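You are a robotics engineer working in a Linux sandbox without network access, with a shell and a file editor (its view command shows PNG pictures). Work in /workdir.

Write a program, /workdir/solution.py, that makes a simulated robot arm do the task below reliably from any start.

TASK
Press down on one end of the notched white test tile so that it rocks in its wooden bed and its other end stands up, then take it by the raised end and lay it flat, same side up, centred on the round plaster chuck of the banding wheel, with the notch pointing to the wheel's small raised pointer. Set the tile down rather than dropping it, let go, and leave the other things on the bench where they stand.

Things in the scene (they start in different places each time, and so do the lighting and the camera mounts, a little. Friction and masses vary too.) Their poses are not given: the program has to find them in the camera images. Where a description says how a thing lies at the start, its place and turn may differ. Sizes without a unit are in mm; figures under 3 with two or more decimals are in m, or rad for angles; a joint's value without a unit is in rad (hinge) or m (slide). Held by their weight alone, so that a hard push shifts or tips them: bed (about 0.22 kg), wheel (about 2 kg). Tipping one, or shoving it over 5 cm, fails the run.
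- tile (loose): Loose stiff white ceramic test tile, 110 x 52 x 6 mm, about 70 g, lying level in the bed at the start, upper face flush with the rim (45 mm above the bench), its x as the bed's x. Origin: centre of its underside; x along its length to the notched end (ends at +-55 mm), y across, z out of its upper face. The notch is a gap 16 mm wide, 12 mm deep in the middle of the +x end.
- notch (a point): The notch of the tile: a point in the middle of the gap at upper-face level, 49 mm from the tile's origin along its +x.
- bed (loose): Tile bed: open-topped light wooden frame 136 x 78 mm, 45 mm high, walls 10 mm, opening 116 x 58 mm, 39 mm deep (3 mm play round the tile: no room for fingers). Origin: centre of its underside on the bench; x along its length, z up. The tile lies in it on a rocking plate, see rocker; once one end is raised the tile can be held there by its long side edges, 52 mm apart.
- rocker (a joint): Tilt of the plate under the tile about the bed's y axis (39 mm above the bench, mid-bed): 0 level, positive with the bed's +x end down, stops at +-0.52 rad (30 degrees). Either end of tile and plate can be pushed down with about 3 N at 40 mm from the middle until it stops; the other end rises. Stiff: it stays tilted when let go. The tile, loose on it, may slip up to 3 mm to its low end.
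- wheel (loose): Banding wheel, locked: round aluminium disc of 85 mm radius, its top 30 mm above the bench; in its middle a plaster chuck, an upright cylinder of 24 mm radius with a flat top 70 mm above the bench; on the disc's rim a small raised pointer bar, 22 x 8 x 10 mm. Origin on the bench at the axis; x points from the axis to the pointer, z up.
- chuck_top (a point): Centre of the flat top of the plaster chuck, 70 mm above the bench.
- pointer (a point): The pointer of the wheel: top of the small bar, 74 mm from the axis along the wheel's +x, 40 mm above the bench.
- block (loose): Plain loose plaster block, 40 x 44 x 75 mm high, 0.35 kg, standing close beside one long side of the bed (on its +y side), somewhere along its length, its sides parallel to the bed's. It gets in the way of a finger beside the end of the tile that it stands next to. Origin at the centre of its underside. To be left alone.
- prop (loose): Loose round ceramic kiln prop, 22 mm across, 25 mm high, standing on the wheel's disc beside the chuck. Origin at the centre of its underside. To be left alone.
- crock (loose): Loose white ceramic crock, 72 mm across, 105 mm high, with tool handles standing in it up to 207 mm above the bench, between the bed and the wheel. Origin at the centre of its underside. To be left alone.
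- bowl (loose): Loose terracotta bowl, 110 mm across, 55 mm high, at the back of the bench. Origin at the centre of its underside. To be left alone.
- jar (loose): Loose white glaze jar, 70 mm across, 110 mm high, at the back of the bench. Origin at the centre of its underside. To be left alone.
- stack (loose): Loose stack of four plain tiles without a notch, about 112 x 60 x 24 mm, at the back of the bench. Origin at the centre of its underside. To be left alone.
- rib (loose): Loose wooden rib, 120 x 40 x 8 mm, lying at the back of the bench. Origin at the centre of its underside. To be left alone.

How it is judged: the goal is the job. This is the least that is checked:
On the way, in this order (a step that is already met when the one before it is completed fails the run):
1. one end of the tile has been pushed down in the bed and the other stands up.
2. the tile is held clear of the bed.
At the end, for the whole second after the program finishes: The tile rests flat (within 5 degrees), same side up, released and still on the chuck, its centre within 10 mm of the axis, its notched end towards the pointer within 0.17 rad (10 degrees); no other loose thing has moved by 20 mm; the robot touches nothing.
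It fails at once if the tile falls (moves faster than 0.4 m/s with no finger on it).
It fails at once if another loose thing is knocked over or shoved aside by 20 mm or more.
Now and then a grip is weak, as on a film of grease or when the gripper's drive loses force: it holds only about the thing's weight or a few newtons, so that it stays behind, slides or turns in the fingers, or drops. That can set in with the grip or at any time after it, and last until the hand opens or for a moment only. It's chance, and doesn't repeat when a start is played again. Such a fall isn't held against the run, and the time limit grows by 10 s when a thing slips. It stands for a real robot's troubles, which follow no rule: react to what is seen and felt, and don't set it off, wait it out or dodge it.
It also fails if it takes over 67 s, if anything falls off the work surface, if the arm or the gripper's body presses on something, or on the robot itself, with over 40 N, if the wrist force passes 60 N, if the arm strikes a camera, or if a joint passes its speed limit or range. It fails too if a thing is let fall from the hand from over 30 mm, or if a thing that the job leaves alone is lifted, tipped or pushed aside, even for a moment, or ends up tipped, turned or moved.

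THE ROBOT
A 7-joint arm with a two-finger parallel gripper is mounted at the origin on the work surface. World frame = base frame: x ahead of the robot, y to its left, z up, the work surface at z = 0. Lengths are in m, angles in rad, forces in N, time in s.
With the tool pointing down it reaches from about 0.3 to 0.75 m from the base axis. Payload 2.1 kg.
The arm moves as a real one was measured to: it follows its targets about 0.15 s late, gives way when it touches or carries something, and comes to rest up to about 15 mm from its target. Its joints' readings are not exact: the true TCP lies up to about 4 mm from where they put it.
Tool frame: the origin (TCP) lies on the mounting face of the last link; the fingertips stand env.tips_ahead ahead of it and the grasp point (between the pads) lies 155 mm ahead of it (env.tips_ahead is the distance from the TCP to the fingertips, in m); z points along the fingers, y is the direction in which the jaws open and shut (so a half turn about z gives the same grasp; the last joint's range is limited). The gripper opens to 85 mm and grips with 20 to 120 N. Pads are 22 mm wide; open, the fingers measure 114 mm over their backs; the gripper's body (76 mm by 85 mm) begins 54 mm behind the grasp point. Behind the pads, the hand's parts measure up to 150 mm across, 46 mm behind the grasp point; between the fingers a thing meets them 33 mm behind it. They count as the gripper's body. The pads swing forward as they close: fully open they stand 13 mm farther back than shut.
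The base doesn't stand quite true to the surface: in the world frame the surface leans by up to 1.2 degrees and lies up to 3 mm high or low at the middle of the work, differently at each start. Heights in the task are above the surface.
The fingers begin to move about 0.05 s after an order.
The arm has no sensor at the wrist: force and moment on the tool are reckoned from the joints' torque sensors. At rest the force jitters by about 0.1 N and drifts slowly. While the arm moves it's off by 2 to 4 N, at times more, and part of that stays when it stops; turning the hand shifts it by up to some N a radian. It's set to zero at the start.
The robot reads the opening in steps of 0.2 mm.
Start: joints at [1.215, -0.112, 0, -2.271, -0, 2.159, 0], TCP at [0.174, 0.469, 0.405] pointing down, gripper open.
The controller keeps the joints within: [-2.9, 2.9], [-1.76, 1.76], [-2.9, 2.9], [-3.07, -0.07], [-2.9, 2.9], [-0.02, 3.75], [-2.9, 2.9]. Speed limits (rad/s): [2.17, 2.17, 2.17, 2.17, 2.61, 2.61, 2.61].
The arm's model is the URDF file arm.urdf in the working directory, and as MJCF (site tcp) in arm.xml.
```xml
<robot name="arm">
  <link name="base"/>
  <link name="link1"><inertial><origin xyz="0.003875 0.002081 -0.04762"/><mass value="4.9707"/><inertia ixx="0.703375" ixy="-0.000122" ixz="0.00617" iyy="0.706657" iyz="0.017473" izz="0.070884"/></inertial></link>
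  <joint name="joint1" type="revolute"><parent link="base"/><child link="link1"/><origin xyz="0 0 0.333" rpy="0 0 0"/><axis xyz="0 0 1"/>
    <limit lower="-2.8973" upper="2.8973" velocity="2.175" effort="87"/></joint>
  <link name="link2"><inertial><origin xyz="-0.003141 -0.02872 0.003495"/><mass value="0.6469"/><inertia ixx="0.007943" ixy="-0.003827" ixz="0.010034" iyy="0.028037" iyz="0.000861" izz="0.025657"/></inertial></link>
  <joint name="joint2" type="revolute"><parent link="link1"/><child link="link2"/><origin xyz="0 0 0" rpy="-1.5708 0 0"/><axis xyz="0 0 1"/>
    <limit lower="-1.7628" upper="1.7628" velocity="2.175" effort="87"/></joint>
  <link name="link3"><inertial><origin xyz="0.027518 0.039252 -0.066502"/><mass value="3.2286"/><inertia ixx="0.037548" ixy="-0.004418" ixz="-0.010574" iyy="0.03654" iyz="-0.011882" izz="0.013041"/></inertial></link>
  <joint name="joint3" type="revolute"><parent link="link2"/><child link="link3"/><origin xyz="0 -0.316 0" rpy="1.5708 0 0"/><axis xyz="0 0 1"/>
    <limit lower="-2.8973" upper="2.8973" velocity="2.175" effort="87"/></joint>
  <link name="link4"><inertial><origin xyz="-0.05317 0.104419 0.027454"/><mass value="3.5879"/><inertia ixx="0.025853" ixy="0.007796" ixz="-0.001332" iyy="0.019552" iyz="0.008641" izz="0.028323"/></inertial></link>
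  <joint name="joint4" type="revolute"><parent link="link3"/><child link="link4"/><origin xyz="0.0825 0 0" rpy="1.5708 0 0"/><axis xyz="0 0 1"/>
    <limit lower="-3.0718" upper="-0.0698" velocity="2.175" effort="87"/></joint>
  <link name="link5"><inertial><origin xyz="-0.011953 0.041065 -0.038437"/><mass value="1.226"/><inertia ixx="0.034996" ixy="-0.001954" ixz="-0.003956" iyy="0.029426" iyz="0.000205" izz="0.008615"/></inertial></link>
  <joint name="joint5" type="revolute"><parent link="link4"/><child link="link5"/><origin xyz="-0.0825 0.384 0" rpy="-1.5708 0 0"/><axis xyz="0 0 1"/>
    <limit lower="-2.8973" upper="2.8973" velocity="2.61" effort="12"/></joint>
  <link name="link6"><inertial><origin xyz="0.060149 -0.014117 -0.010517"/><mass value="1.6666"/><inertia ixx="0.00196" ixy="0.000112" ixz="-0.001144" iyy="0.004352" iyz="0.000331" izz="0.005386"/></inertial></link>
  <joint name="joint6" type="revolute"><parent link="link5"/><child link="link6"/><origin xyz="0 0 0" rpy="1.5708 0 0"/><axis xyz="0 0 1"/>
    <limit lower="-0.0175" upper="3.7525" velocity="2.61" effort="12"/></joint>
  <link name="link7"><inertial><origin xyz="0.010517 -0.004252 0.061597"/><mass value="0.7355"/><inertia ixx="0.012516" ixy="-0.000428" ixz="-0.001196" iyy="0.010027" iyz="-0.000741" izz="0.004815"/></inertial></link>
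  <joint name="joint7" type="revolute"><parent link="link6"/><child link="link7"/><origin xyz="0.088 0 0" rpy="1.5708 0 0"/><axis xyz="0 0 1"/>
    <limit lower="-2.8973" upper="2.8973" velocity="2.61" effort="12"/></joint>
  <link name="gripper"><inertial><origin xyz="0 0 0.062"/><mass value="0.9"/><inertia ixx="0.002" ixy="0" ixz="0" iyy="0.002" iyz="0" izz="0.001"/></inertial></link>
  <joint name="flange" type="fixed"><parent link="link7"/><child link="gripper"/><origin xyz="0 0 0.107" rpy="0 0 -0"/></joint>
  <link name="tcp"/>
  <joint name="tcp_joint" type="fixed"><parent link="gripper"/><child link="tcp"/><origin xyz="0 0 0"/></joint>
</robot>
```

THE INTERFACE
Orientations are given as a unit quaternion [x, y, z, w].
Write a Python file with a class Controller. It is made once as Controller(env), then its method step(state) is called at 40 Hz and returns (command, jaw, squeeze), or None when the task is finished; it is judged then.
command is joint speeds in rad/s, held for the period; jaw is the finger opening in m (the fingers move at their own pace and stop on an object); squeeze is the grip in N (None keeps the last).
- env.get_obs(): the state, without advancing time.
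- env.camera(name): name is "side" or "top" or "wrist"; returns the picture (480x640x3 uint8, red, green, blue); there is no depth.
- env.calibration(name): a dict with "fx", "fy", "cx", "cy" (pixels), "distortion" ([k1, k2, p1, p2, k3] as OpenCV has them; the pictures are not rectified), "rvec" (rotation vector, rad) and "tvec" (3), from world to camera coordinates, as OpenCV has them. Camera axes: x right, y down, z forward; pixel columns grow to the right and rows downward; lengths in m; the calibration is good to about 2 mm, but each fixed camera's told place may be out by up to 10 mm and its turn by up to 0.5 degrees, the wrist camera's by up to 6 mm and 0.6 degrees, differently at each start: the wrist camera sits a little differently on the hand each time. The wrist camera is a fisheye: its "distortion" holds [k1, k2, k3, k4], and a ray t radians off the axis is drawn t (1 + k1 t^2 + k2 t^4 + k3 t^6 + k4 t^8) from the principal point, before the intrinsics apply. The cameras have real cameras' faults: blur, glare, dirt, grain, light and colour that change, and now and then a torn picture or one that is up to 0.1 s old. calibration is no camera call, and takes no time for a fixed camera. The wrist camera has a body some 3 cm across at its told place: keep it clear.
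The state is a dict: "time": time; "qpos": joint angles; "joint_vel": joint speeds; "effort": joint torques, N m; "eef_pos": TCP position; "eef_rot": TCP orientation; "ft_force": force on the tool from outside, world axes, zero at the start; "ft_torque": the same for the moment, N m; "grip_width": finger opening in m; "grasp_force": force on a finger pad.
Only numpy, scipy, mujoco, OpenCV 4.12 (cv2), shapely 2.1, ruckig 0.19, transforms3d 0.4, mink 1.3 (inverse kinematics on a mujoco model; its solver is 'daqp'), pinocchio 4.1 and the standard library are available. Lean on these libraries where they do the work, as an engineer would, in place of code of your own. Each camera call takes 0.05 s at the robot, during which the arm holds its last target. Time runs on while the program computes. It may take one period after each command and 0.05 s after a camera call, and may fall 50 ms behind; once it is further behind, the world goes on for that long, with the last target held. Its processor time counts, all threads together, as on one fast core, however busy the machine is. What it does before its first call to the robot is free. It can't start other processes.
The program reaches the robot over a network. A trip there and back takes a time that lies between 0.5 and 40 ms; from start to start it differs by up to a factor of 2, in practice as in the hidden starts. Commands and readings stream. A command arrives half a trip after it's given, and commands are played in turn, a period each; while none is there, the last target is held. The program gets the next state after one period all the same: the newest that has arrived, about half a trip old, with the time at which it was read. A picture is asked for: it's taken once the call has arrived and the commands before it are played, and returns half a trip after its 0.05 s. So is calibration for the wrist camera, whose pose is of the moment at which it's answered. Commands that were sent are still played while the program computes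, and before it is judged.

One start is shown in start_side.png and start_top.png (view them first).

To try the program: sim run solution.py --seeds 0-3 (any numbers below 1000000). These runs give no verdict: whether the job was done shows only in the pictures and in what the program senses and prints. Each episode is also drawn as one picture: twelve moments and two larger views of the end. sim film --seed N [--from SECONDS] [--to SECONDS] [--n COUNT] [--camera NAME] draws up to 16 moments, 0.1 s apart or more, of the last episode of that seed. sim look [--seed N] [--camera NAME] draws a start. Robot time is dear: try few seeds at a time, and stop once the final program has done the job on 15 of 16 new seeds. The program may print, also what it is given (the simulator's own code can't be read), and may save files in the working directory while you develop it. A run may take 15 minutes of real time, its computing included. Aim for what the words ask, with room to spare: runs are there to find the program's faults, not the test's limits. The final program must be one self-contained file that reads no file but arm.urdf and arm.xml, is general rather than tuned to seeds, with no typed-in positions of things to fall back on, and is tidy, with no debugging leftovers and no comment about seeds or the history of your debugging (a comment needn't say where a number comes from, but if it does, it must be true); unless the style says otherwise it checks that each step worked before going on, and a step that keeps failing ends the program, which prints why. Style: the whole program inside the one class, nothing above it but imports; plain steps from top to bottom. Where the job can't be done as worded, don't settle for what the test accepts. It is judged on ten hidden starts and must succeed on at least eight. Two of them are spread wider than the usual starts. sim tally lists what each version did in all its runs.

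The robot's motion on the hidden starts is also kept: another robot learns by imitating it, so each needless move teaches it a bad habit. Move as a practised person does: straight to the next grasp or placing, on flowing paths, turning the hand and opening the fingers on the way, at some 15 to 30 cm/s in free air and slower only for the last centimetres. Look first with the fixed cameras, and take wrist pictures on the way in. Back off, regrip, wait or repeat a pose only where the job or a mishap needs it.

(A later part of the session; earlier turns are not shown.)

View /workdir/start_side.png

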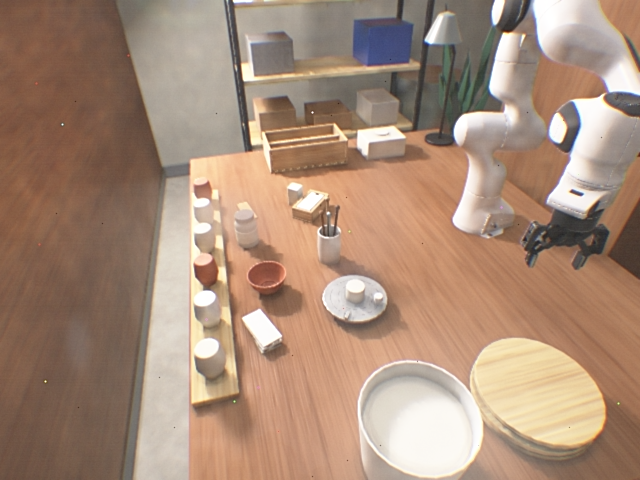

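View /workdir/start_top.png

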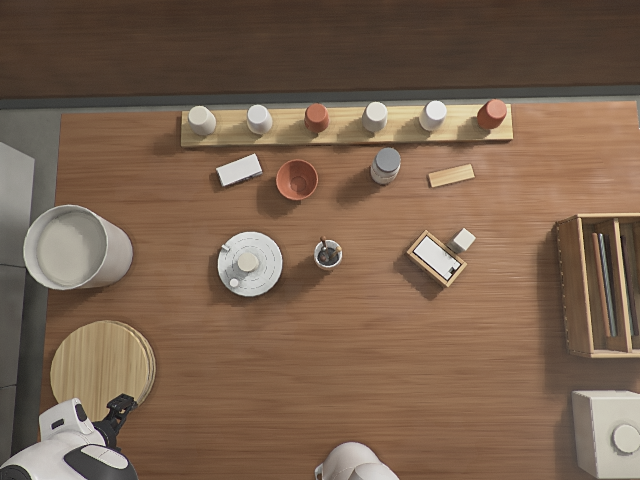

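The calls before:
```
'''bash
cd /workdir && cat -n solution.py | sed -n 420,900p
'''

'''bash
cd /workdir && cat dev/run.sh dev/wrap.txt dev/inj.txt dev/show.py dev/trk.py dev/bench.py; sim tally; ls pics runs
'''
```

```text
   420	
   421	    def find_block(self, top):
   422	        """The block and the notch together tell which way the bed's x points."""
   423	        options = []
   424	        for bed in (self.bed, self.bed @ self.frame(yaw=np.pi)):
   425	            poses = [bed @ self.frame(x, y) for x in np.arange(-0.07, 0.071, 0.002) for y in np.arange(0.062, 0.085, 0.002)]
   426	            edges = self.box_edges(top, bed @ self.frame(y=0.07), self.BLOCK)
   427	            scores = self.edge_scores(top, self.channel(top.image, self.WHITE), edges, np.array(poses))
   428	            notch = self.plan_view(top, top.light, bed @ self.frame(0.051, 0, self.RIM_Z), (0.004, 0.006), 0.002)[0]
   429	            options.append((scores.max() - 5 * notch.mean(), bed, poses[scores.argmax()]))
   430	        _, self.bed, self.block = max(options, key=lambda option: option[0])
   431	
   432	    def find_wheel(self, top):
   433	        score, (x, y, _) = self.find_rings(top, top.pale, self.DISC_Z, [(0.073, 0.085, 1), (0.085, 0.097, -1)],
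   434	                                           lambda places: abs(places[..., 1]) < 0.45)
   435	        self.wheel, _ = self.fit(top, self.channel(top.image, self.WHITE), self.disc_edges(), self.frame(x, y),
   436	                                 [0.003, 0.003, 0, 0, 0, 0], reaches=(2, 2))
   437	        self.pointer_votes, self.pointer_views = np.zeros((2, 360))
   438	        self.sight_pointer(top)
   439	        return score > 0.06
   440	
   441	    def find_crock(self, top):
   442	        """A white ring round a darker inside, somewhere between the bed and the wheel."""
   443	        low, high = sorted([self.bed[1, 3], self.wheel[1, 3]])
   444	
   445	        def between(places):
   446	            apart = [np.linalg.norm(places[..., :2] - thing[:2, 3], axis=-1) for thing in (self.bed, self.wheel)]
   447	            return (places[..., 1] > low) & (places[..., 1] < high) & (apart[0] > 0.09) & (apart[1] > 0.11)
   448	
   449	        _, place = self.find_rings(top, top.light + top.pale, 0.105,
   450	                                   [(0, 0.026, -0.5), (0.030, 0.036, 1), (0.040, 0.050, -0.5)], between)
   451	        self.crock = place[:2]
   452	
   453	    def match_boxes(self, view, image, centre, half, boxes):
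   454	        """Best (score, x, y, yaw) of each place where a pattern of (shade, half length, half width) boxes shows."""
   455	        plan, places = self.plan_view(view, image, centre, half, 0.002)
   456	        plan = self.band_pass(plan)
   457	        x, y = np.meshgrid(*[np.arange(-40, 41) * 0.002] * 2)
   458	        yaws, scores = np.radians(np.arange(0, 180, 5)), []
   459	        for yaw in yaws:
   460	            u, v = abs(np.cos(yaw) * x + np.sin(yaw) * y), abs(np.cos(yaw) * y - np.sin(yaw) * x)
   461	            pattern = sum(shade * np.clip(0.5 - np.maximum(u - a, v - b) / 0.002, 0, 1) for shade, a, b in boxes)
   462	            scores.append(cv2.matchTemplate(plan, self.band_pass(pattern.astype(np.float32)), cv2.TM_CCORR_NORMED))
   463	        best, turn = np.max(scores, axis=0), np.argmax(scores, axis=0)
   464	        peaks = np.argwhere(best == cv2.dilate(best, np.ones((15, 15))))
   465	        return sorted(((best[i, j], *places[i + 40, j + 40, :2], yaws[turn[i, j]]) for i, j in peaks), reverse=True)
   466	
   467	    def find_rings(self, top, image, height, rings, allowed):
   468	        """Best place for a round pattern of (inner radius, outer radius, weight) rings."""
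   469	        plan, places = self.plan_view(top, image, self.frame(0.55, 0, height), (0.36, 0.56), 0.002)
   470	        radius = np.hypot(*np.meshgrid(*[np.arange(-50, 51) * 0.002] * 2))
   471	        masks = [((radius >= inner) & (radius < outer), weight) for inner, outer, weight in rings]
   472	        pattern = sum(mask * weight / mask.sum() for mask, weight in masks).astype(np.float32)
   473	        places = places[50:-50, 50:-50]
   474	        scores = np.where(allowed(places), cv2.matchTemplate(plan, pattern, cv2.TM_CCORR), -np.inf)
   475	        return scores.max(), places.reshape(-1, 3)[scores.argmax()]
   476	
   477	    # ------------------------------------------------------------------ closer looks with the wrist camera
   478	
   479	    def wrist_view(self):
   480	        image = self.env.camera("wrist")
   481	        self.state = self.env.get_obs()
   482	        exposed = self.state["qpos"] - 0.05 * self.state["joint_vel"]
   483	        tcp = mink.Configuration(self.arm.model, exposed).get_transform_frame_to_world("tcp", "site")
   484	        hand = tcp.as_matrix() @ self.hand_in_tcp
   485	        view = SimpleNamespace(image=image, lens=self.lens, hand=hand, pose=self.eye @ np.linalg.inv(hand),
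   486	                               hidden=np.zeros(image.shape[:2], np.float32))
   487	        for part in self.hand_parts(self.state["grip_width"])[:-3]:
   488	            self.hide(view, self.apply(hand, part))
   489	        view.hidden[440:] = 1               # the palm
   490	        return view
   491	
   492	    def hide(self, view, corners):
   493	        hull = cv2.convexHull(self.project(view, corners).astype(np.int32))
   494	        cv2.fillConvexPoly(view.hidden, hull, 1)
   495	        cv2.polylines(view.hidden, [hull], True, 1, 7)
   496	
   497	    def sight_bed(self, view, heights):
   498	        """An old picture taken on the way down errs mainly in height, so that is the median of all."""
   499	        image, edges = self.channel(view.image, self.GREEN), self.bed_edges()
   500	        poses = [self.frame(*shift) @ self.bed for shift in self.grid(0.014 if heights else 0.028, 0.002)]
   501	        bed, support = self.fit(view, image, edges, self.search(view, image, edges, poses), [0.01, 0.01, 0.01, 0.05, 0, 0])
   502	        print('bed', self.vector(bed), support)
   503	        if support > 0.5:
   504	            heights.append(bed[2, 3])
   505	            bed[2, 3] = np.median(heights)
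   506	            self.block = bed @ np.linalg.inv(self.bed) @ self.block
   507	            self.bed = bed
   508	        elif not heights and view.hand[2, 3] < 0.16:
   509	            raise self.Mishap("the wrist camera does not show the tile level in its bed")
   510	
   511	    def sight_lying_tile(self, view):
   512	        """Correct the tile's place and turn on the way to gripping it, and check that it has not stayed level."""
   513	        image = self.channel(view.image, self.PALE)
   514	        poses = [self.tile @ self.frame(*shift) for shift in self.grid(0.007, 0.001)]
   515	        tile, support = self.fit_tile(view, image, poses, [0.003, 0.003, 0.002, 0.03, 0.02, 0])
   516	        print('lying', self.vector(np.linalg.inv(self.tile) @ tile, free=True), support)
   517	        if support > 0.6:
   518	            x, y, z, yaw, _, _ = self.vector(tile)
   519	            _, _, height, _, pitch, roll = self.vector(self.tile)
   520	            leeway = 0.0012 if self.box_distance(tile[:3, 3], self.bed, self.BED) < 0 else 0.004
   521	            self.tile = self.frame(x, y, np.clip(z, height - leeway, height + leeway), yaw, pitch, roll)
   522	        elif self.fit(view, self.channel(view.image, self.GREEN), self.bed_edges(), self.bed, [0.003] * 3 + [0.02, 0, 0])[1] > 0.85:
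   523	            raise self.Mishap("the tile still lies level in its bed")
   524	
   525	    def sight_held_tile(self, view):
   526	        """Update the tile's pose in the hand; True if it has turned or slid there."""
   527	        image = self.channel(view.image, self.PALE)
   528	        pads = self.frame(z=0.009)
   529	        turns, slides = np.array(list(itertools.product(np.arange(-1.8, 1.81, 0.06), np.arange(-0.012, 0.0121, 0.003)))).T
   530	        poses = np.array([view.hand @ pads @ self.frame(pitch=turn) @ np.linalg.inv(pads) @ self.held @ self.frame(slide)
   531	                          for turn, slide in zip(turns, slides)])
   532	        face_seen = np.sign(np.linalg.inv(view.pose @ poses)[:, 2, 3])
   533	        scores = face_seen * self.edge_scores(view, image, self.face_edges(self.TILE[2] / 2), poses)
   534	        unmoved = (abs(turns) < 0.1) & (abs(slides) < 0.007)
   535	        moved = scores.max() > 1.15 * scores[unmoved].max() + 0.5
   536	        start = poses[np.where(unmoved | moved, scores, -np.inf).argmax()]
   537	        tile, support = self.fit_tile(view, image, [start @ self.frame(x) for x in np.arange(-3, 4) * 0.0015],
   538	                                      [0.004, 0.001, 0.002, 0.01, 0.05, 0])
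   539	        seen = np.linalg.inv(view.hand) @ tile
   540	        change = self.vector(np.linalg.inv(self.held) @ seen, free=True)
   541	        moved = support > 0.55 and (abs(change[4]) > 0.12 or moved)
   542	        print('held', change, support, scores.max(), scores[unmoved].max(), moved)
   543	        ends_show = abs(np.linalg.inv(view.pose @ tile)[0, 3]) < 0.06 and not self.half_out_of_bed()
   544	        if moved or (support > 0.75 and ends_show):
   545	            turn = np.arctan2(*(self.held.T @ seen)[[0, 2], 2])
   546	            self.held = self.held @ self.frame(*np.array([change[0], 0, change[2], 0, turn]) * (1 if moved else 0.6))
   547	        return moved
   548	
   549	    def sight_wheel(self, view, tile, heights):
   550	        view = SimpleNamespace(**vars(view) | {"hidden": view.hidden.copy()})
   551	        self.hide(view, self.apply(tile, self.box_corners(self.TILE)))
   552	        image, edges = self.channel(view.image, self.WHITE), self.disc_edges()
   553	        poses = [self.frame(*shift) @ self.wheel for shift in self.grid(0.014 if heights else 0.028, 0.002)]
   554	        wheel, support = self.fit(view, image, edges, self.search(view, image, edges, poses), [0.01, 0.01, 0.01, 0, 0, 0],
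   555	                                  reaches=(8, 5, 3))
   556	        print('wheel', self.vector(wheel), support)
   557	        if support > 0.6:
   558	            heights.append(wheel[2, 3])
   559	            self.wheel = wheel
   560	            self.hide(view, self.apply(wheel, self.box_corners((0.045, 0.045, self.CHUCK_Z))))
   561	            self.sight_pointer(view)
   562	            self.wheel[2, 3] = np.median(heights)
   563	
   564	    def sight_pointer(self, view):
   565	        """Vote, degree by degree round the disc's rim, for a bright bar between two radial edges."""
   566	        radius, bearing = np.meshgrid(np.linspace(0.066, 0.084, 10), np.radians(np.arange(360)))
   567	        points = self.wheel[:3, 3] + np.stack([radius * np.cos(bearing), radius * np.sin(bearing),
   568	                                               np.full_like(radius, self.POINTER_Z)], -1)
   569	        pixels = self.project(view, points)
   570	        seen = self.visible(view, pixels).all(1)
   571	        if not seen.any():
   572	            return
   573	        shade = self.sample(self.channel(view.image, self.PALE, blur=0.5), pixels)
   574	        slope = np.roll(shade, -1, 0) - np.roll(shade, 1, 0)
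   575	        along, tip = np.median(slope, axis=1), slope[:, -2:].mean(1)
   576	
   577	        def paired(rise, fall):
   578	            rise, fall = (maximum_filter1d(np.maximum(edge, 0), 2, mode="wrap") for edge in (rise, fall))
   579	            return np.sqrt(np.roll(rise, 3) * np.roll(fall, -4))
   580	
   581	        # Any two edges count a little, since the bar's shadow may be all that shows in glare.
   582	        votes = paired(along, -along) + 0.4 * paired(tip, -tip) + 0.3 * paired(abs(along), abs(along))
   583	        votes = gaussian_filter1d(votes, 1, mode="wrap") / (np.percentile(abs(along[seen]), 85) + 2)
   584	        weight = gaussian_filter1d(1.0 - maximum_filter1d(~seen, 17, mode="wrap"), 2, mode="wrap")
   585	        self.pointer_votes += weight * votes ** 2
   586	        self.pointer_views += weight
   587	        yaw = np.radians((self.pointer_votes / (self.pointer_views + 0.5)).argmax())
   588	        v = weight * votes; print('  ptr', v.argmax(), v.max().round(1), np.roll(v, -v.argmax())[12:-12].max().round(1), '->', np.degrees(yaw).round())
   589	        self.wheel = self.frame(*self.wheel[:3, 3], yaw)
   590	
   591	    def spot_tile(self, view, near, reach):
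   592	        """The pose of a tile lying anyhow within reach of a point, its upper face taken for its top; or None."""
   593	        image = self.channel(view.image, self.PALE)
   594	        notch = self.polyline([(x, y, self.TILE[2]) for x, y in ((0.055, -0.008), (0.043, -0.008), (0.043, 0.008), (0.055, 0.008))], 0.001)
   595	        best, best_score = None, 0.6
   596	        for height, slope in ((0.006, 0), (0.045, 0), (0.076, 0), (0.025, 0.4), (0.045, 0.52), (0.05, 0.8)):
   597	            height += self.bed[2, 3]
   598	            matches = self.match_boxes(view, image, self.frame(*near, height), (reach + 0.08,) * 2,
   599	                                       [(1.0, 0.055 * np.cos(slope), 0.026)])
   600	            for (_, x, y, yaw), pitch in itertools.product(matches[:3], {-slope, slope}):
   601	                tile = self.frame(x, y, height, yaw, pitch) @ self.frame(z=-self.TILE[2])
   602	                for reaches in ((10, 6), (4, 2)):
   603	                    tile, support = self.fit(view, image, self.box_edges(view, tile, self.TILE - 2 * self.BEVEL), tile,
   604	                                             [0.01, 0.01, 0.015, 0.1, 0.2, 0.15], reaches)
   605	                for pose in (tile, tile @ self.frame(yaw=np.pi)):
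   606	                    notched = self.fit(view, image, notch, pose, [0.001, 0.0005, 0, 0, 0, 0], (3, 2))[1]
   607	                    score = support * (0.5 + 0.5 * notched)
   608	                    if score > best_score:
   609	                        best, best_score = pose, score
   610	        if best is not None and best[2, 2] > np.cos(0.12):
   611	            level = self.frame(*self.vector(best)[:4])
   612	            best = self.fit_tile(view, image, [level], [0.003, 0.003, 0.005, 0.03, 0, 0])[0]
   613	        return best
   614	
   615	    # ------------------------------------------------------------------ fitting outlines to pictures
   616	
   617	    def face_edges(self, height, inset=0.0):
   618	        """The outline of the tile's face, leaving out the middle of its ends."""
   619	        edges = self.polyline([(*corner, height) for corner in self.AROUND * (self.TILE[:2] / 2 - inset)])
   620	        return edges[abs(edges[:, 0, 1]) > 0.010]
   621	
   622	    def bed_edges(self):
   623	        """The level tile's outline and the rim's inner edge."""
   624	        rim = self.polyline([(*corner, self.RIM_Z) for corner in self.AROUND[::-1] * (0.058, 0.029)], 0.008)
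   625	        return np.concatenate([self.face_edges(self.RIM_Z), rim])
   626	
   627	    def disc_edges(self):
   628	        bearing = np.linspace(0, 2 * np.pi, 120, endpoint=False)[:, None] + [0, 0.01]
   629	        radius = self.DISC_R - 2 * self.BEVEL
< truncated lines 211-245 >
...max(int(length / spacing), 1)
   665	            points = a + (b - a) * ((np.arange(count) + 0.5) / count)[:, None]
   666	            pairs.append(np.stack([points, points + (b - a) * 0.001 / length], 1))
   667	        return np.concatenate(pairs)
   668	
   669	    def edge_pixels(self, view, edges):
   670	        """Pixels of edge samples, and unit normals towards their brighter side."""
   671	        pixels = self.project(view, edges)
   672	        along = pixels[..., 1, :] - pixels[..., 0, :]
   673	        return pixels[..., 0, :], along[..., ::-1] * [1, -1] / (np.linalg.norm(along, axis=-1, keepdims=True) + 1e-9)
   674	
   675	    def edge_scores(self, view, image, edges, poses):
   676	        points = edges[::2].reshape(-1, 3) @ poses[:, :3, :3].transpose(0, 2, 1) + poses[:, None, :3, 3]
   677	        at, normal = self.edge_pixels(view, points.reshape(len(poses), -1, 2, 3))
   678	        rise = self.sample(image, at + 2 * normal) - self.sample(image, at - 2 * normal)
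   679	        seen = self.visible(view, at)
   680	        return (np.sign(rise) * np.sqrt(abs(rise)) * seen).sum(1) / (seen.sum(1) + 5)
   681	
   682	    def search(self, view, image, edges, poses):
   683	        return poses[self.edge_scores(view, image, edges, np.array(poses)).argmax()]
   684	
   685	    def fit(self, view, image, edges, start, spread, reaches=(5, 3, 2)):
   686	        """Refine a pose so that its edges lie on the picture's.
   687	
   688	        spread is how far each of the six pose values may be off (0: fixed), reaches how many pixels
   689	        to look for an edge in each round. Returns the pose and the share of visible edge that agrees.
   690	        """
   691	        free = np.flatnonzero(spread)
   692	        stiffness = np.array(spread, float)[free] ** -2
   693	        change = np.zeros(6)
   694	        for reach in reaches:
   695	            at, normal = self.edge_pixels(view, self.apply(start @ self.frame(*change), edges))
   696	            offsets = np.arange(-reach - 1, reach + 1.01, 0.5)
   697	            profile = self.sample(image, at[:, None] + normal[:, None] * offsets[:, None])
   698	            rise, offsets = profile[:, 4:] - profile[:, :-4], offsets[2:-2]
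   699	            peak = np.argmax(rise * np.exp(-0.5 * (offsets / reach) ** 2), 1).clip(1, len(offsets) - 2)
   700	            before, strength, after = (rise[np.arange(len(rise)), peak + i] for i in (-1, 0, 1))
   701	            miss = offsets[peak] + 0.5 * np.clip(0.5 * (before - after) / np.minimum(before - 2 * strength + after, -1e-6), -1, 1)
   702	            seen = self.visible(view, at)
   703	            trust = np.clip(strength / max(0.5 * np.percentile(strength, 70), 4), 0, 1) ** 2 * seen
   704	            nudged = [self.project(view, self.apply(start @ self.frame(*change + 1e-4 * np.eye(6)[i]), edges[:, 0]))
   705	                      for i in free]
   706	            slope = ((np.array(nudged) - at) * normal).sum(2).T * 1e4
   707	            step = np.zeros(len(free))
   708	            for scale in (reach, reach / 2, reach / 4, max(reach / 8, 0.6)):
   709	                weight = trust / (1 + ((miss - slope @ step) / max(scale, 0.6)) ** 2) ** 2 / 4
   710	                step = np.linalg.solve(slope.T @ (slope * weight[:, None]) + np.diag(stiffness),
   711	                                       slope.T @ (weight * miss) - stiffness * change[free])
   712	            change[free] += step
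   713	        agrees = (abs(miss - slope @ step) < 1.5) & (trust > 0.2)
   714	        return start @ self.frame(*change), agrees.sum() / max(seen.sum(), 0.25 * len(seen))
   715	
   716	    @staticmethod
   717	    def camera_pose(lens):
   718	        pose = np.eye(4)
   719	        pose[:3, :3], pose[:3, 3] = Rotation.from_rotvec(lens["rvec"]).as_matrix(), lens["tvec"]
   720	        return pose
   721	
   722	    def project(self, view, points):
   723	        x, y, z = np.moveaxis(self.apply(view.pose, points), -1, 0)
   724	        k = view.lens["distortion"]
   725	        if len(k) == 4:
   726	            off_axis = np.hypot(x, y) + 1e-12
   727	            angle = np.arctan2(off_axis, z)
   728	            scale = angle * np.polyval([*k[::-1], 1], angle * angle) / off_axis
   729	            u, v = x * scale, y * scale
   730	        else:
   731	            x, y = x / z, y / z
   732	            r2 = x * x + y * y
   733	            scale = np.polyval([k[4], k[1], k[0], 1], r2) + 2 * (k[2] * y + k[3] * x)
   734	            u, v = x * scale + k[3] * r2, y * scale + k[2] * r2
   735	        return np.stack([u * view.lens["fx"] + view.lens["cx"], v * view.lens["fy"] + view.lens["cy"]], -1)
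   736	
   737	    def plan_view(self, view, image, centre, half, spacing):
   738	        """The picture resampled on a plane, and the world point of each of its cells."""
   739	        u, v = np.meshgrid(*[np.arange(-h, h + spacing / 2, spacing) for h in half])
   740	        places = self.apply(centre, np.stack([u, v, np.zeros_like(u)], -1))
   741	        return self.sample(image, self.project(view, places)), places
   742	
   743	    def visible(self, view, pixels):
   744	        inside = ((pixels > 4) & (pixels < [635, 475])).all(-1)
   745	        if view.hidden is None:
   746	            return inside
   747	        return inside & (self.sample(view.hidden, pixels.reshape(len(pixels), -1, 2)).reshape(inside.shape) < 0.5)
   748	
   749	    @staticmethod
   750	    def sample(image, pixels):
   751	        return cv2.remap(image, pixels.astype(np.float32), None, cv2.INTER_LINEAR, borderMode=cv2.BORDER_REPLICATE)
   752	
   753	    @staticmethod
   754	    def channel(image, mix, blur=0.8):
   755	        return cv2.GaussianBlur(image.astype(np.float32) @ mix, (0, 0), blur)
   756	
   757	    @staticmethod
   758	    def band_pass(image):
   759	        return cv2.GaussianBlur(image, (0, 0), 0.8) - cv2.GaussianBlur(image, (0, 0), 3)
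   760	
   761	    # ------------------------------------------------------------------ shapes and room
   762	
   763	    def tips_ahead(self, opening):
   764	        """Distance from the TCP to the fingertips, which swing back as the jaws open."""
   765	        return self.env.tips_ahead - 0.0572 + np.sqrt(0.0575 ** 2 - (opening / 2 - 0.0057) ** 2)
   766	
   767	    def hand_parts(self, opening):
   768	        """Eight corners for each part of the hand; body, wrist and camera come last."""
   769	        flange, y = self.tips_ahead(self.TILE[1]), opening / 2
   770	        tip = flange - self.tips_ahead(opening)
   771	        slabs = [   # (z, half depth in x, inner y, outer y) at the lower and the upper end
   772	            ((tip, 0.011, y, y + 0.008), (tip + 0.038, 0.011, y, y + 0.008)),
   773	            ((tip + 0.010, 0.008, y + 0.006, y + 0.014), (tip + 0.036, 0.013, y + 0.004, y + 0.015)),
   774	            ((tip + 0.036, 0.014, y, y + 0.016), (tip + 0.050, 0.014, y, y + 0.032)),
   775	            ((tip + 0.042, 0.018, y, y + 0.014), (flange - 0.072, 0.020, 0.006, 0.022)),
   776	            ((tip + 0.046, 0.012, y + 0.016, y + 0.032), (flange - 0.080, 0.012, 0.045, 0.064 + 0.26 * y))]
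   777	        parts = [np.array([(sx * depth, side * across, z) for z, depth, *ys in slab for sx in (-1, 1) for across in ys])
   778	                 for slab in slabs for side in (-1, 1)]
   779	        return np.array(parts + [self.box_corners((0.076, 0.085, 0.085)) + [0, 0, flange - 0.085],
   780	                                 self.box_corners((0.086, 0.086, 0.100)) + [0, 0, flange],
   781	                                 self.box_corners((0.032, 0.032, 0.032)) + [-0.085, -0.024, flange - 0.047]])
   782	
   783	    def hand_points(self, opening):
   784	        """Points all over the hand, and over the tile if it is held."""
   785	        tile = [] if self.held is None else [self.apply(self.held, self.box_corners(self.TILE))]
   786	        return self.part_points(np.array([*self.hand_parts(opening), *tile]))
   787	
   788	    @staticmethod
   789	    def part_points(parts):
   790	        thirds = np.array([(1, 0), (0.5, 0.5), (0, 1)])
   791	        return (np.kron(thirds, np.kron(thirds, thirds)) @ parts).reshape(-1, 3)
   792	
   793	    @staticmethod
   794	    def box_corners(size):
   795	        """Corners of a box whose origin is the centre of its underside."""
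   796	        return np.array(list(itertools.product((-0.5, 0.5), (-0.5, 0.5), (0, 1)))) * size
   797	
   798	    def box_distance(self, points, pose, size):
   799	        outside = abs(self.apply(np.linalg.inv(pose), points) - [0, 0, size[2] / 2]) - np.array(size) / 2
   800	        return np.linalg.norm(np.maximum(outside, 0), axis=-1) + np.minimum(outside.max(-1), 0)
   801	
   802	    @staticmethod
   803	    def post_distance(points, centre, radius, top):
   804	        beside = np.hypot(points[..., 0] - centre[0], points[..., 1] - centre[1]) - radius
   805	        above = points[..., 2] - top
   806	        return np.hypot(np.maximum(beside, 0), np.maximum(above, 0)) + np.minimum(np.maximum(beside, above), 0)
   807	
   808	    def crock_distance(self, points):
   809	        """The handles leave the crock in a bunch and fan out to about its own width."""
   810	        radius = np.interp(points[..., 2], (0.11, 0.13, 0.18), (0.037, 0.030, 0.038))
   811	        return self.post_distance(points, self.crock, radius, 0.207)
   812	
   813	    def solid_distance(self, points):
   814	        base = self.wheel[2, 3]
   815	        return np.minimum.reduce([self.box_distance(points, self.bed, self.BED),
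   816	                                  self.box_distance(points, self.block, self.BLOCK),
   817	                                  self.post_distance(points, self.wheel[:2, 3], self.DISC_R, base + self.DISC_Z),
   818	                                  self.post_distance(points, self.wheel[:2, 3], self.CHUCK_R, base + self.CHUCK_Z)])
   819	
   820	    # ------------------------------------------------------------------ moving
   821	
   822	    def move(self, goal, rise=0.0, drop=0.0, opening=None, **options):
   823	        """One flowing move: up by rise, across, and down by drop onto the hand pose goal().
   824	
   825	        The jaws go to `opening` once risen. If a picture moves the goal far, the rest is planned anew.
   826	        """
   827	        while True:
   828	            path = self.choose_path(self.ref, self.vector(goal()), rise, drop, self.jaw if opening is None else opening)
   829	            touched = yield from self.follow(path, goal=goal, opening=opening, open_at=self.ref[2] + 0.6 * rise - 0.001, **options)
   830	            if touched is not None:
   831	                return touched
   832	            rise = 0.0
   833	
   834	    def follow(self, path, goal=None, slow=0.0, creep=0.05, touch=None, cruise=CRUISE, opening=None, open_at=0.0,
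   835	               looks=(), look=None):
   836	        """Run along a path of hand vectors, bending it to where goal() has gone since it was planned.
   837	
   838	        The last `slow` metres go at `creep` and end early on a push of `touch` newtons. The wrist view goes
   839	        to look() at the path lengths in looks (negative: from the end). Returns whether the hand touched,
   840	        or None if it had to stop because the goal moved far. A mishap is raised once the hand has stopped.
   841	        """
   842	        planned = path[-1]
   843	        times, lengths, path = self.time_path(path, slow, creep, cruise)
   844	        looks = sorted(at % lengths[-1] for at in looks if abs(at) < lengths[-1] - slow)
   845	        wanted, easing, shift = np.zeros((3, 6))
   846	        clock, pace, forces, stopping, mishap = 0.0, 1.0, [], False, None
   847	        free_force, free_trim, touched = self.state["ft_force"][2], self.trim, False
   848	        while pace > 0 and (clock < times[-1] or abs((wanted - shift) * self.LEVER).max() > 0.0005):
   849	            elapsed = self.PERIOD
   850	            try:
   851	                to_go = lengths[-1] - np.interp(clock - self.DELAY, times, lengths)
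   852	                if look and self.held is not None and not (self.holds_firmly() or to_go < 0.045 and self.holds_at_all()):
   853	                    raise self.Mishap("the grip has given way")
   854	                if self.picture_next:
   855	                    self.picture_next, before = False, self.state["time"]
   856	                    view = self.wrist_view()
   857	                    elapsed += min(self.state["time"] - before, 0.1)
   858	                    look(view)
   859	                    moved = self.vector(goal(), planned[3], free=True) - planned
   860	                    stopping = abs(moved * self.LEVER).max() > 0.05
   861	                    wanted = wanted if stopping else moved
   862	                forces.append(self.state["ft_force"][2])
   863	                if to_go > slow or not touch:
   864	                    free_force, free_trim = np.median(forces[-10:]), self.trim
   865	                    if forces[-1] - free_force > 10 and look:
   866	                        raise self.Mishap("the hand has bumped into something")
   867	                elif np.mean(forces[-2:]) - free_force > touch:
   868	                    touched = True
   869	                    break
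   870	            except self.Mishap as what:
   871	                stopping, mishap, self.picture_next = True, mishap or what, False
   872	
   873	            if stopping:
   874	                pace -= elapsed / 0.2
   875	            else:                           # ease off where a joint has to hurry
   876	                pace = np.clip(pace + 8 * elapsed * min(0.7 - abs(self.rate / self.JOINT_SPEED).max(), 0.2), 0.3, 1)
   877	            clock += max(pace, 0) * elapsed
   878	            easing += (wanted - easing) * (1 - np.exp(-elapsed / 0.10))
   879	            shift += (easing - shift) * (1 - np.exp(-elapsed / 0.10))
   880	            self.ref = np.array([np.interp(clock, times, column) for column in path.T]) + shift
   881	            if looks and np.interp(clock, times, lengths) >= looks[0] and not stopping:
   882	                self.picture_next = True
   883	                looks = [at for at in looks if at > looks[0] + 0.025]
   884	            if opening is not None and self.ref[2] > open_at:
   885	                self.jaw = opening
   886	            yield
   887	
   888	        self.picture_next, self.trim = False, free_trim
   889	        if touched:
   890	            self.ref = self.vector(self.hand(), self.ref[3], free=True)
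   891	            self.history, self.rate = [], np.zeros(7)
   892	        if mishap:
   893	            raise mishap
   894	        return None if stopping else touched
   895	
   896	    def wait(self, seconds, until=lambda: False):
   897	        for _ in range(round(seconds / self.PERIOD)):
   898	            if until():
   899	                return
   900	            yield
```

```text
cd /workdir; mkdir -p runs; cat solution.py dev/wrap.txt $2 > dev/d.py; sim run dev/d.py --seeds $1

import pickle, os, time
np.set_printoptions(precision=4, suppress=True, linewidth=200)
Base = Controller
class Controller(Base):
    def __init__(s, env):
        s.L=[]; s.V=[]; super().__init__(env)
    def wrist_view(s):
        v=super().wrist_view(); v.fits=[]; v.state=s.state; v.held=s.held; s.V.append(v); return v
    def fit(s, view, image, edges, start, *a, **k):
        T,q=super().fit(view,image,edges,start,*a,**k)
        if hasattr(view,'fits'): view.fits.append((s.apply(T,edges[:,0]),q))
        return T,q
    def step(s, st):
        t=time.process_time()
        try: r=super().step(st)
        except Exception:
            import traceback; print(traceback.format_exc()); r=None
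        s.L.append(dict(s.state,ref=s.ref.copy(),hand=s.hand(),q=s.arm.q,cmd=None if r is None else r[0],jaw=s.jaw,cpu=time.process_time()-t))
        if r is None:
            n=len(os.listdir('/workdir/runs'))
            while True:
                try: f=open(f'/workdir/runs/r{n}.pkl','xb'); break
                except FileExistsError: n+=1
            pickle.dump(dict(L=s.L,V=s.V,S={k:v for k,v in s.__dict__.items() if k in('bed','wheel','block','crock','plan','eye','lens','pointer_votes','tile')}),f); print('log',n)
        return r

Wrapped = Controller
class Controller(Wrapped):
    t0=None
    def step(s, st):
        jaw,after,dur,fake=eval(open('/workdir/dev/mode').read())
        if s.t0 is None and s.held is not None: s.t0=st['time']
        on=s.t0 is not None and s.t0+after<st['time']<s.t0+after+dur and not getattr(s,'over',0)
        if s.t0 is not None and s.jaw>0: s.over=1
        if on and fake: s.holds_firmly=lambda: abs(s.state['grip_width']-.052)<.005
        r=super().step(st)
        return r if r is None or not on else (r[0],max(jaw,r[1]),r[2])
import sys;sys.path.insert(0,'/workdir')
import pickle,cv2,numpy as np
from solution import Controller
c=Controller.__new__(Controller);O=[]
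for n in sys.argv[1:]:
    d=pickle.load(open(f'/workdir/runs/r{n}.pkl','rb'))
    for v in d['V']:
        im=v.image[...,::-1].copy()
        cs,_=cv2.findContours(np.uint8(v.hidden),cv2.RETR_LIST,cv2.CHAIN_APPROX_NONE);cv2.drawContours(im,cs,-1,(255,128,0),1)
        for P,q in v.fits[-3:]:
            for u in c.project(v,P): cv2.circle(im,tuple(np.int32(u.round())),1,(0,0,255),-1)
        cv2.putText(im,f"{n} t={v.state['time']:.1f} "+' '.join('%.2f'%q for _,q in v.fits[-3:]),(5,25),0,.8,(0,255,0),2);O.append(cv2.resize(im,(480,360),interpolation=cv2.INTER_AREA))
O+=[O[0]*0]*(-len(O)%4)
cv2.imwrite('/workdir/pics/s.png',np.vstack([np.hstack(O[i:i+4]) for i in range(0,len(O),4)]))
import sys,pickle,numpy as np
from scipy.spatial.transform import Rotation as R
np.set_printoptions(precision=1,suppress=True,linewidth=200)
L=pickle.load(open(f'/workdir/runs/r{sys.argv[1]}.pkl','rb'))['L'];k=int(sys.argv[2]);a,b=(map(float,sys.argv[3:5]) if len(sys.argv)>3 else (0,99))
t=np.array([l['time'] for l in L]);ref=np.array([l['ref'] for l in L]);p=np.array([l['hand'][:3,3] for l in L]);v=np.linalg.norm(np.gradient(p,t+np.arange(len(t))*1e-6,axis=0),axis=1)
for i in range(0,len(L),k):
    if not a<=t[i]<=b: continue
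    l=L[i];r=np.array([np.interp(t[i]-.11,t,c) for c in ref.T]);e=R.from_matrix(l['hand'][:3,:3])*R.from_euler('ZYX',r[3:]).inv()
    print('%.2f'%t[i],p[i]*1e3,(p[i]-r[:3])*1e3,np.degrees(e.as_rotvec()),'v%.2f'%v[i],l['ft_force'],'%.1f %.0f'%(l['grip_width']*1e3,l['grasp_force']),'cpu%.0f'%(l['cpu']*1e3))
import sys;sys.path[:0]=['/workdir','/workdir/dev']
import time,numpy as np,mujoco,pickle,off,plant
from scipy.spatial.transform import Rotation as R
from solution import Controller
class Env(off.Env):
    def __init__(s,k,p):
        s.k=k;q=off.P['obs']['qpos'];s.pl=plant.Plant(p,q);s.t=0;s.kt=[0];s.kr=[q.copy()];s.w=.0853;s.jaw=.085;s.nclose=0;s.tr=[]
    def adv(s,T):
        for _ in range(round(T/.005)):
            kt=s.kt[-20:];kr=np.array(s.kr[-20:]);s.pl.step(np.array([np.interp(s.t-s.pl.p[-1],kt,c) for c in kr.T]));s.t+=.005;s.w+=np.clip(max(s.jaw,.051*(s.nclose>1))-s.w,-7.5e-4,7.5e-4)
    def cmd(s,v,jaw):
        s.kt+=[s.t+1e-6,s.t+.025];s.kr+=[s.kr[-1],s.kr[-1]+v*.025];s.nclose+=jaw==0 and s.jaw>0;s.jaw=jaw;s.adv(.025)
    def get_obs(s):
        d=s.pl.d;return dict(time=s.t,qpos=d.qpos.copy(),joint_vel=d.qvel.copy(),eef_pos=d.site_xpos[0].copy(),eef_rot=R.from_matrix(d.site_xmat[0].reshape(3,3)).as_quat(),ft_force=np.array([0,0,s.f()]),grip_width=s.w,grasp_force=45*(s.nclose>1 and s.w<.052))
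    def f(s):
        c=getattr(s,'c',None)
        if c is None or c.held is None or np.hypot(*(c.ref[:2]-c.wheel[:2,3]))>.06: return 0
        return 5.*((c.hand()@c.held)[2,3]<.07)
    def camera(s,n):
        s.adv(.07);return super().camera(n)
class C(Controller):
    def sight_bed(s,*a):pass
    sight_lying_tile=sight_held_tile=sight_wheel=check_tile_on_chuck=sight_bed
def run(k,p):
    e=Env(k,p);c=C(e);e.c=c;L=[]
    import io,contextlib
    with contextlib.redirect_stdout(io.StringIO()):
      while True:
        t0=time.process_time();r=c.step(e.get_obs());cpu=time.process_time()-t0
        if r is None:break
        H=c.hand();pts=c.apply(H,c.hand_points(e.w))
        L.append(dict(c.state,ref=c.ref.copy(),hand=H,cmd=r[0],cpu=cpu,crock=c.crock_distance(pts).min(),block=c.box_distance(pts,c.block,c.BLOCK).min()));e.cmd(*r[:2])
    return c,L
if __name__=='__main__':
  for k in eval(sys.argv[1]):
    p=np.load('dev/p.npy');p[:25]*=np.exp(np.random.default_rng(k).normal(0,.08,25))
    c,L=run(k,p);pickle.dump(dict(L=L),open('runs/rb.pkl','wb'))
    t=np.array([l['time'] for l in L]);ref=np.array([l['ref'] for l in L]);P=np.array([l['hand'][:3,3] for l in L])
    e=np.linalg.norm(P-np.array([np.interp(t-.11,t,x) for x in ref.T[:3]]).T,axis=1);Q=np.array([l['qpos'] for l in L]);V=np.array([l['joint_vel'] for l in L])
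    print(k,'T%.1f err max %.1f low %.1f'%(t[-1],e.max()*1e3,e[P[:,2]<.075].max()*1e3),'crock %.0f block %.0f'%(min(l['crock'] for l in L)*1e3,min(l['block'] for l in L)*1e3),'q7 %.2f q3 %.2f q4 %.2f %.2f vmax %.2f'%(abs(Q[:,6]).max(),abs(Q[:,2]).max(),Q[:,3].min(),Q[:,3].max(),(abs(V)/c.JOINT_SPEED*.85).max()),'turn %.1f'%(abs(np.diff(ref[:,3])).sum()),'zmax %.2f'%P[len(P)//2:,2].max(),np.sort([l['cpu'] for l in L])[-3:].round(2))
version 1, dev/probe.py: 1 runs, on seeds 0; peak wrist force 0 N, highest fall 0 mm, largest shift of a thing to be left alone 0 mm
version 2, dev/explore.py: 2 runs, on seeds 0-1; peak wrist force 4 N, highest fall 0 mm, largest shift of a thing to be left alone 0 mm
version 3, dev/d.py: 1 runs, on seeds 1; peak wrist force 17 N, highest fall 0 mm, largest shift of a thing to be left alone 6 mm
version 4, dev/d.py: 2 runs, on seeds 0-1; peak wrist force 16 N, highest fall 0 mm, largest shift of a thing to be left alone 0 mm
version 5, dev/d.py: 4 runs, on seeds 2-5; peak wrist force 19 N, highest fall 0 mm, largest shift of a thing to be left alone 0 mm
version 6, dev/d.py: 2 runs, on seeds 2,5; peak wrist force 22 N, highest fall 98 mm, largest shift of a thing to be left alone 0 mm
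version 7, dev/d.py: 3 runs, on seeds 6-8; peak wrist force 26 N, highest fall 0 mm, largest shift of a thing to be left alone 0 mm
The program as it stands hasn't run.
pics:
B.png
W.png
e0.png
e1.png
f.png
film_10_2.png
film_10_3.png
film_10_4.png
film_10_5.png
film_11_2.png
film_12_5.png
film_13_6.png
film_15_7.png
film_15_8.png
film_3_0.png
film_3_1.png
film_4_1.png
film_6_0.png
film_6_1.png
look_1.png
look_10.png
look_11.png
look_115.png
look_12.png
look_13.png
look_14.png
look_15.png
look_16.png
look_17.png
look_18.png
look_19.png
look_2.png
look_20.png
look_21.png
look_22.png
look_23.png
look_24.png
look_25.png
look_26.png
look_3.png
look_4.png
look_5.png
look_6.png
look_7.png
look_8.png
look_9.png
m0.png
m1.png
o.png
s.png
s1.png

runs:
r0.pkl
r10.pkl
r11.pkl
r12.pkl
r2.pkl
r3.pkl
r4.pkl
r5.pkl
r6.pkl
r7.pkl
r8.pkl
r9.pkl
rb.pkl
```

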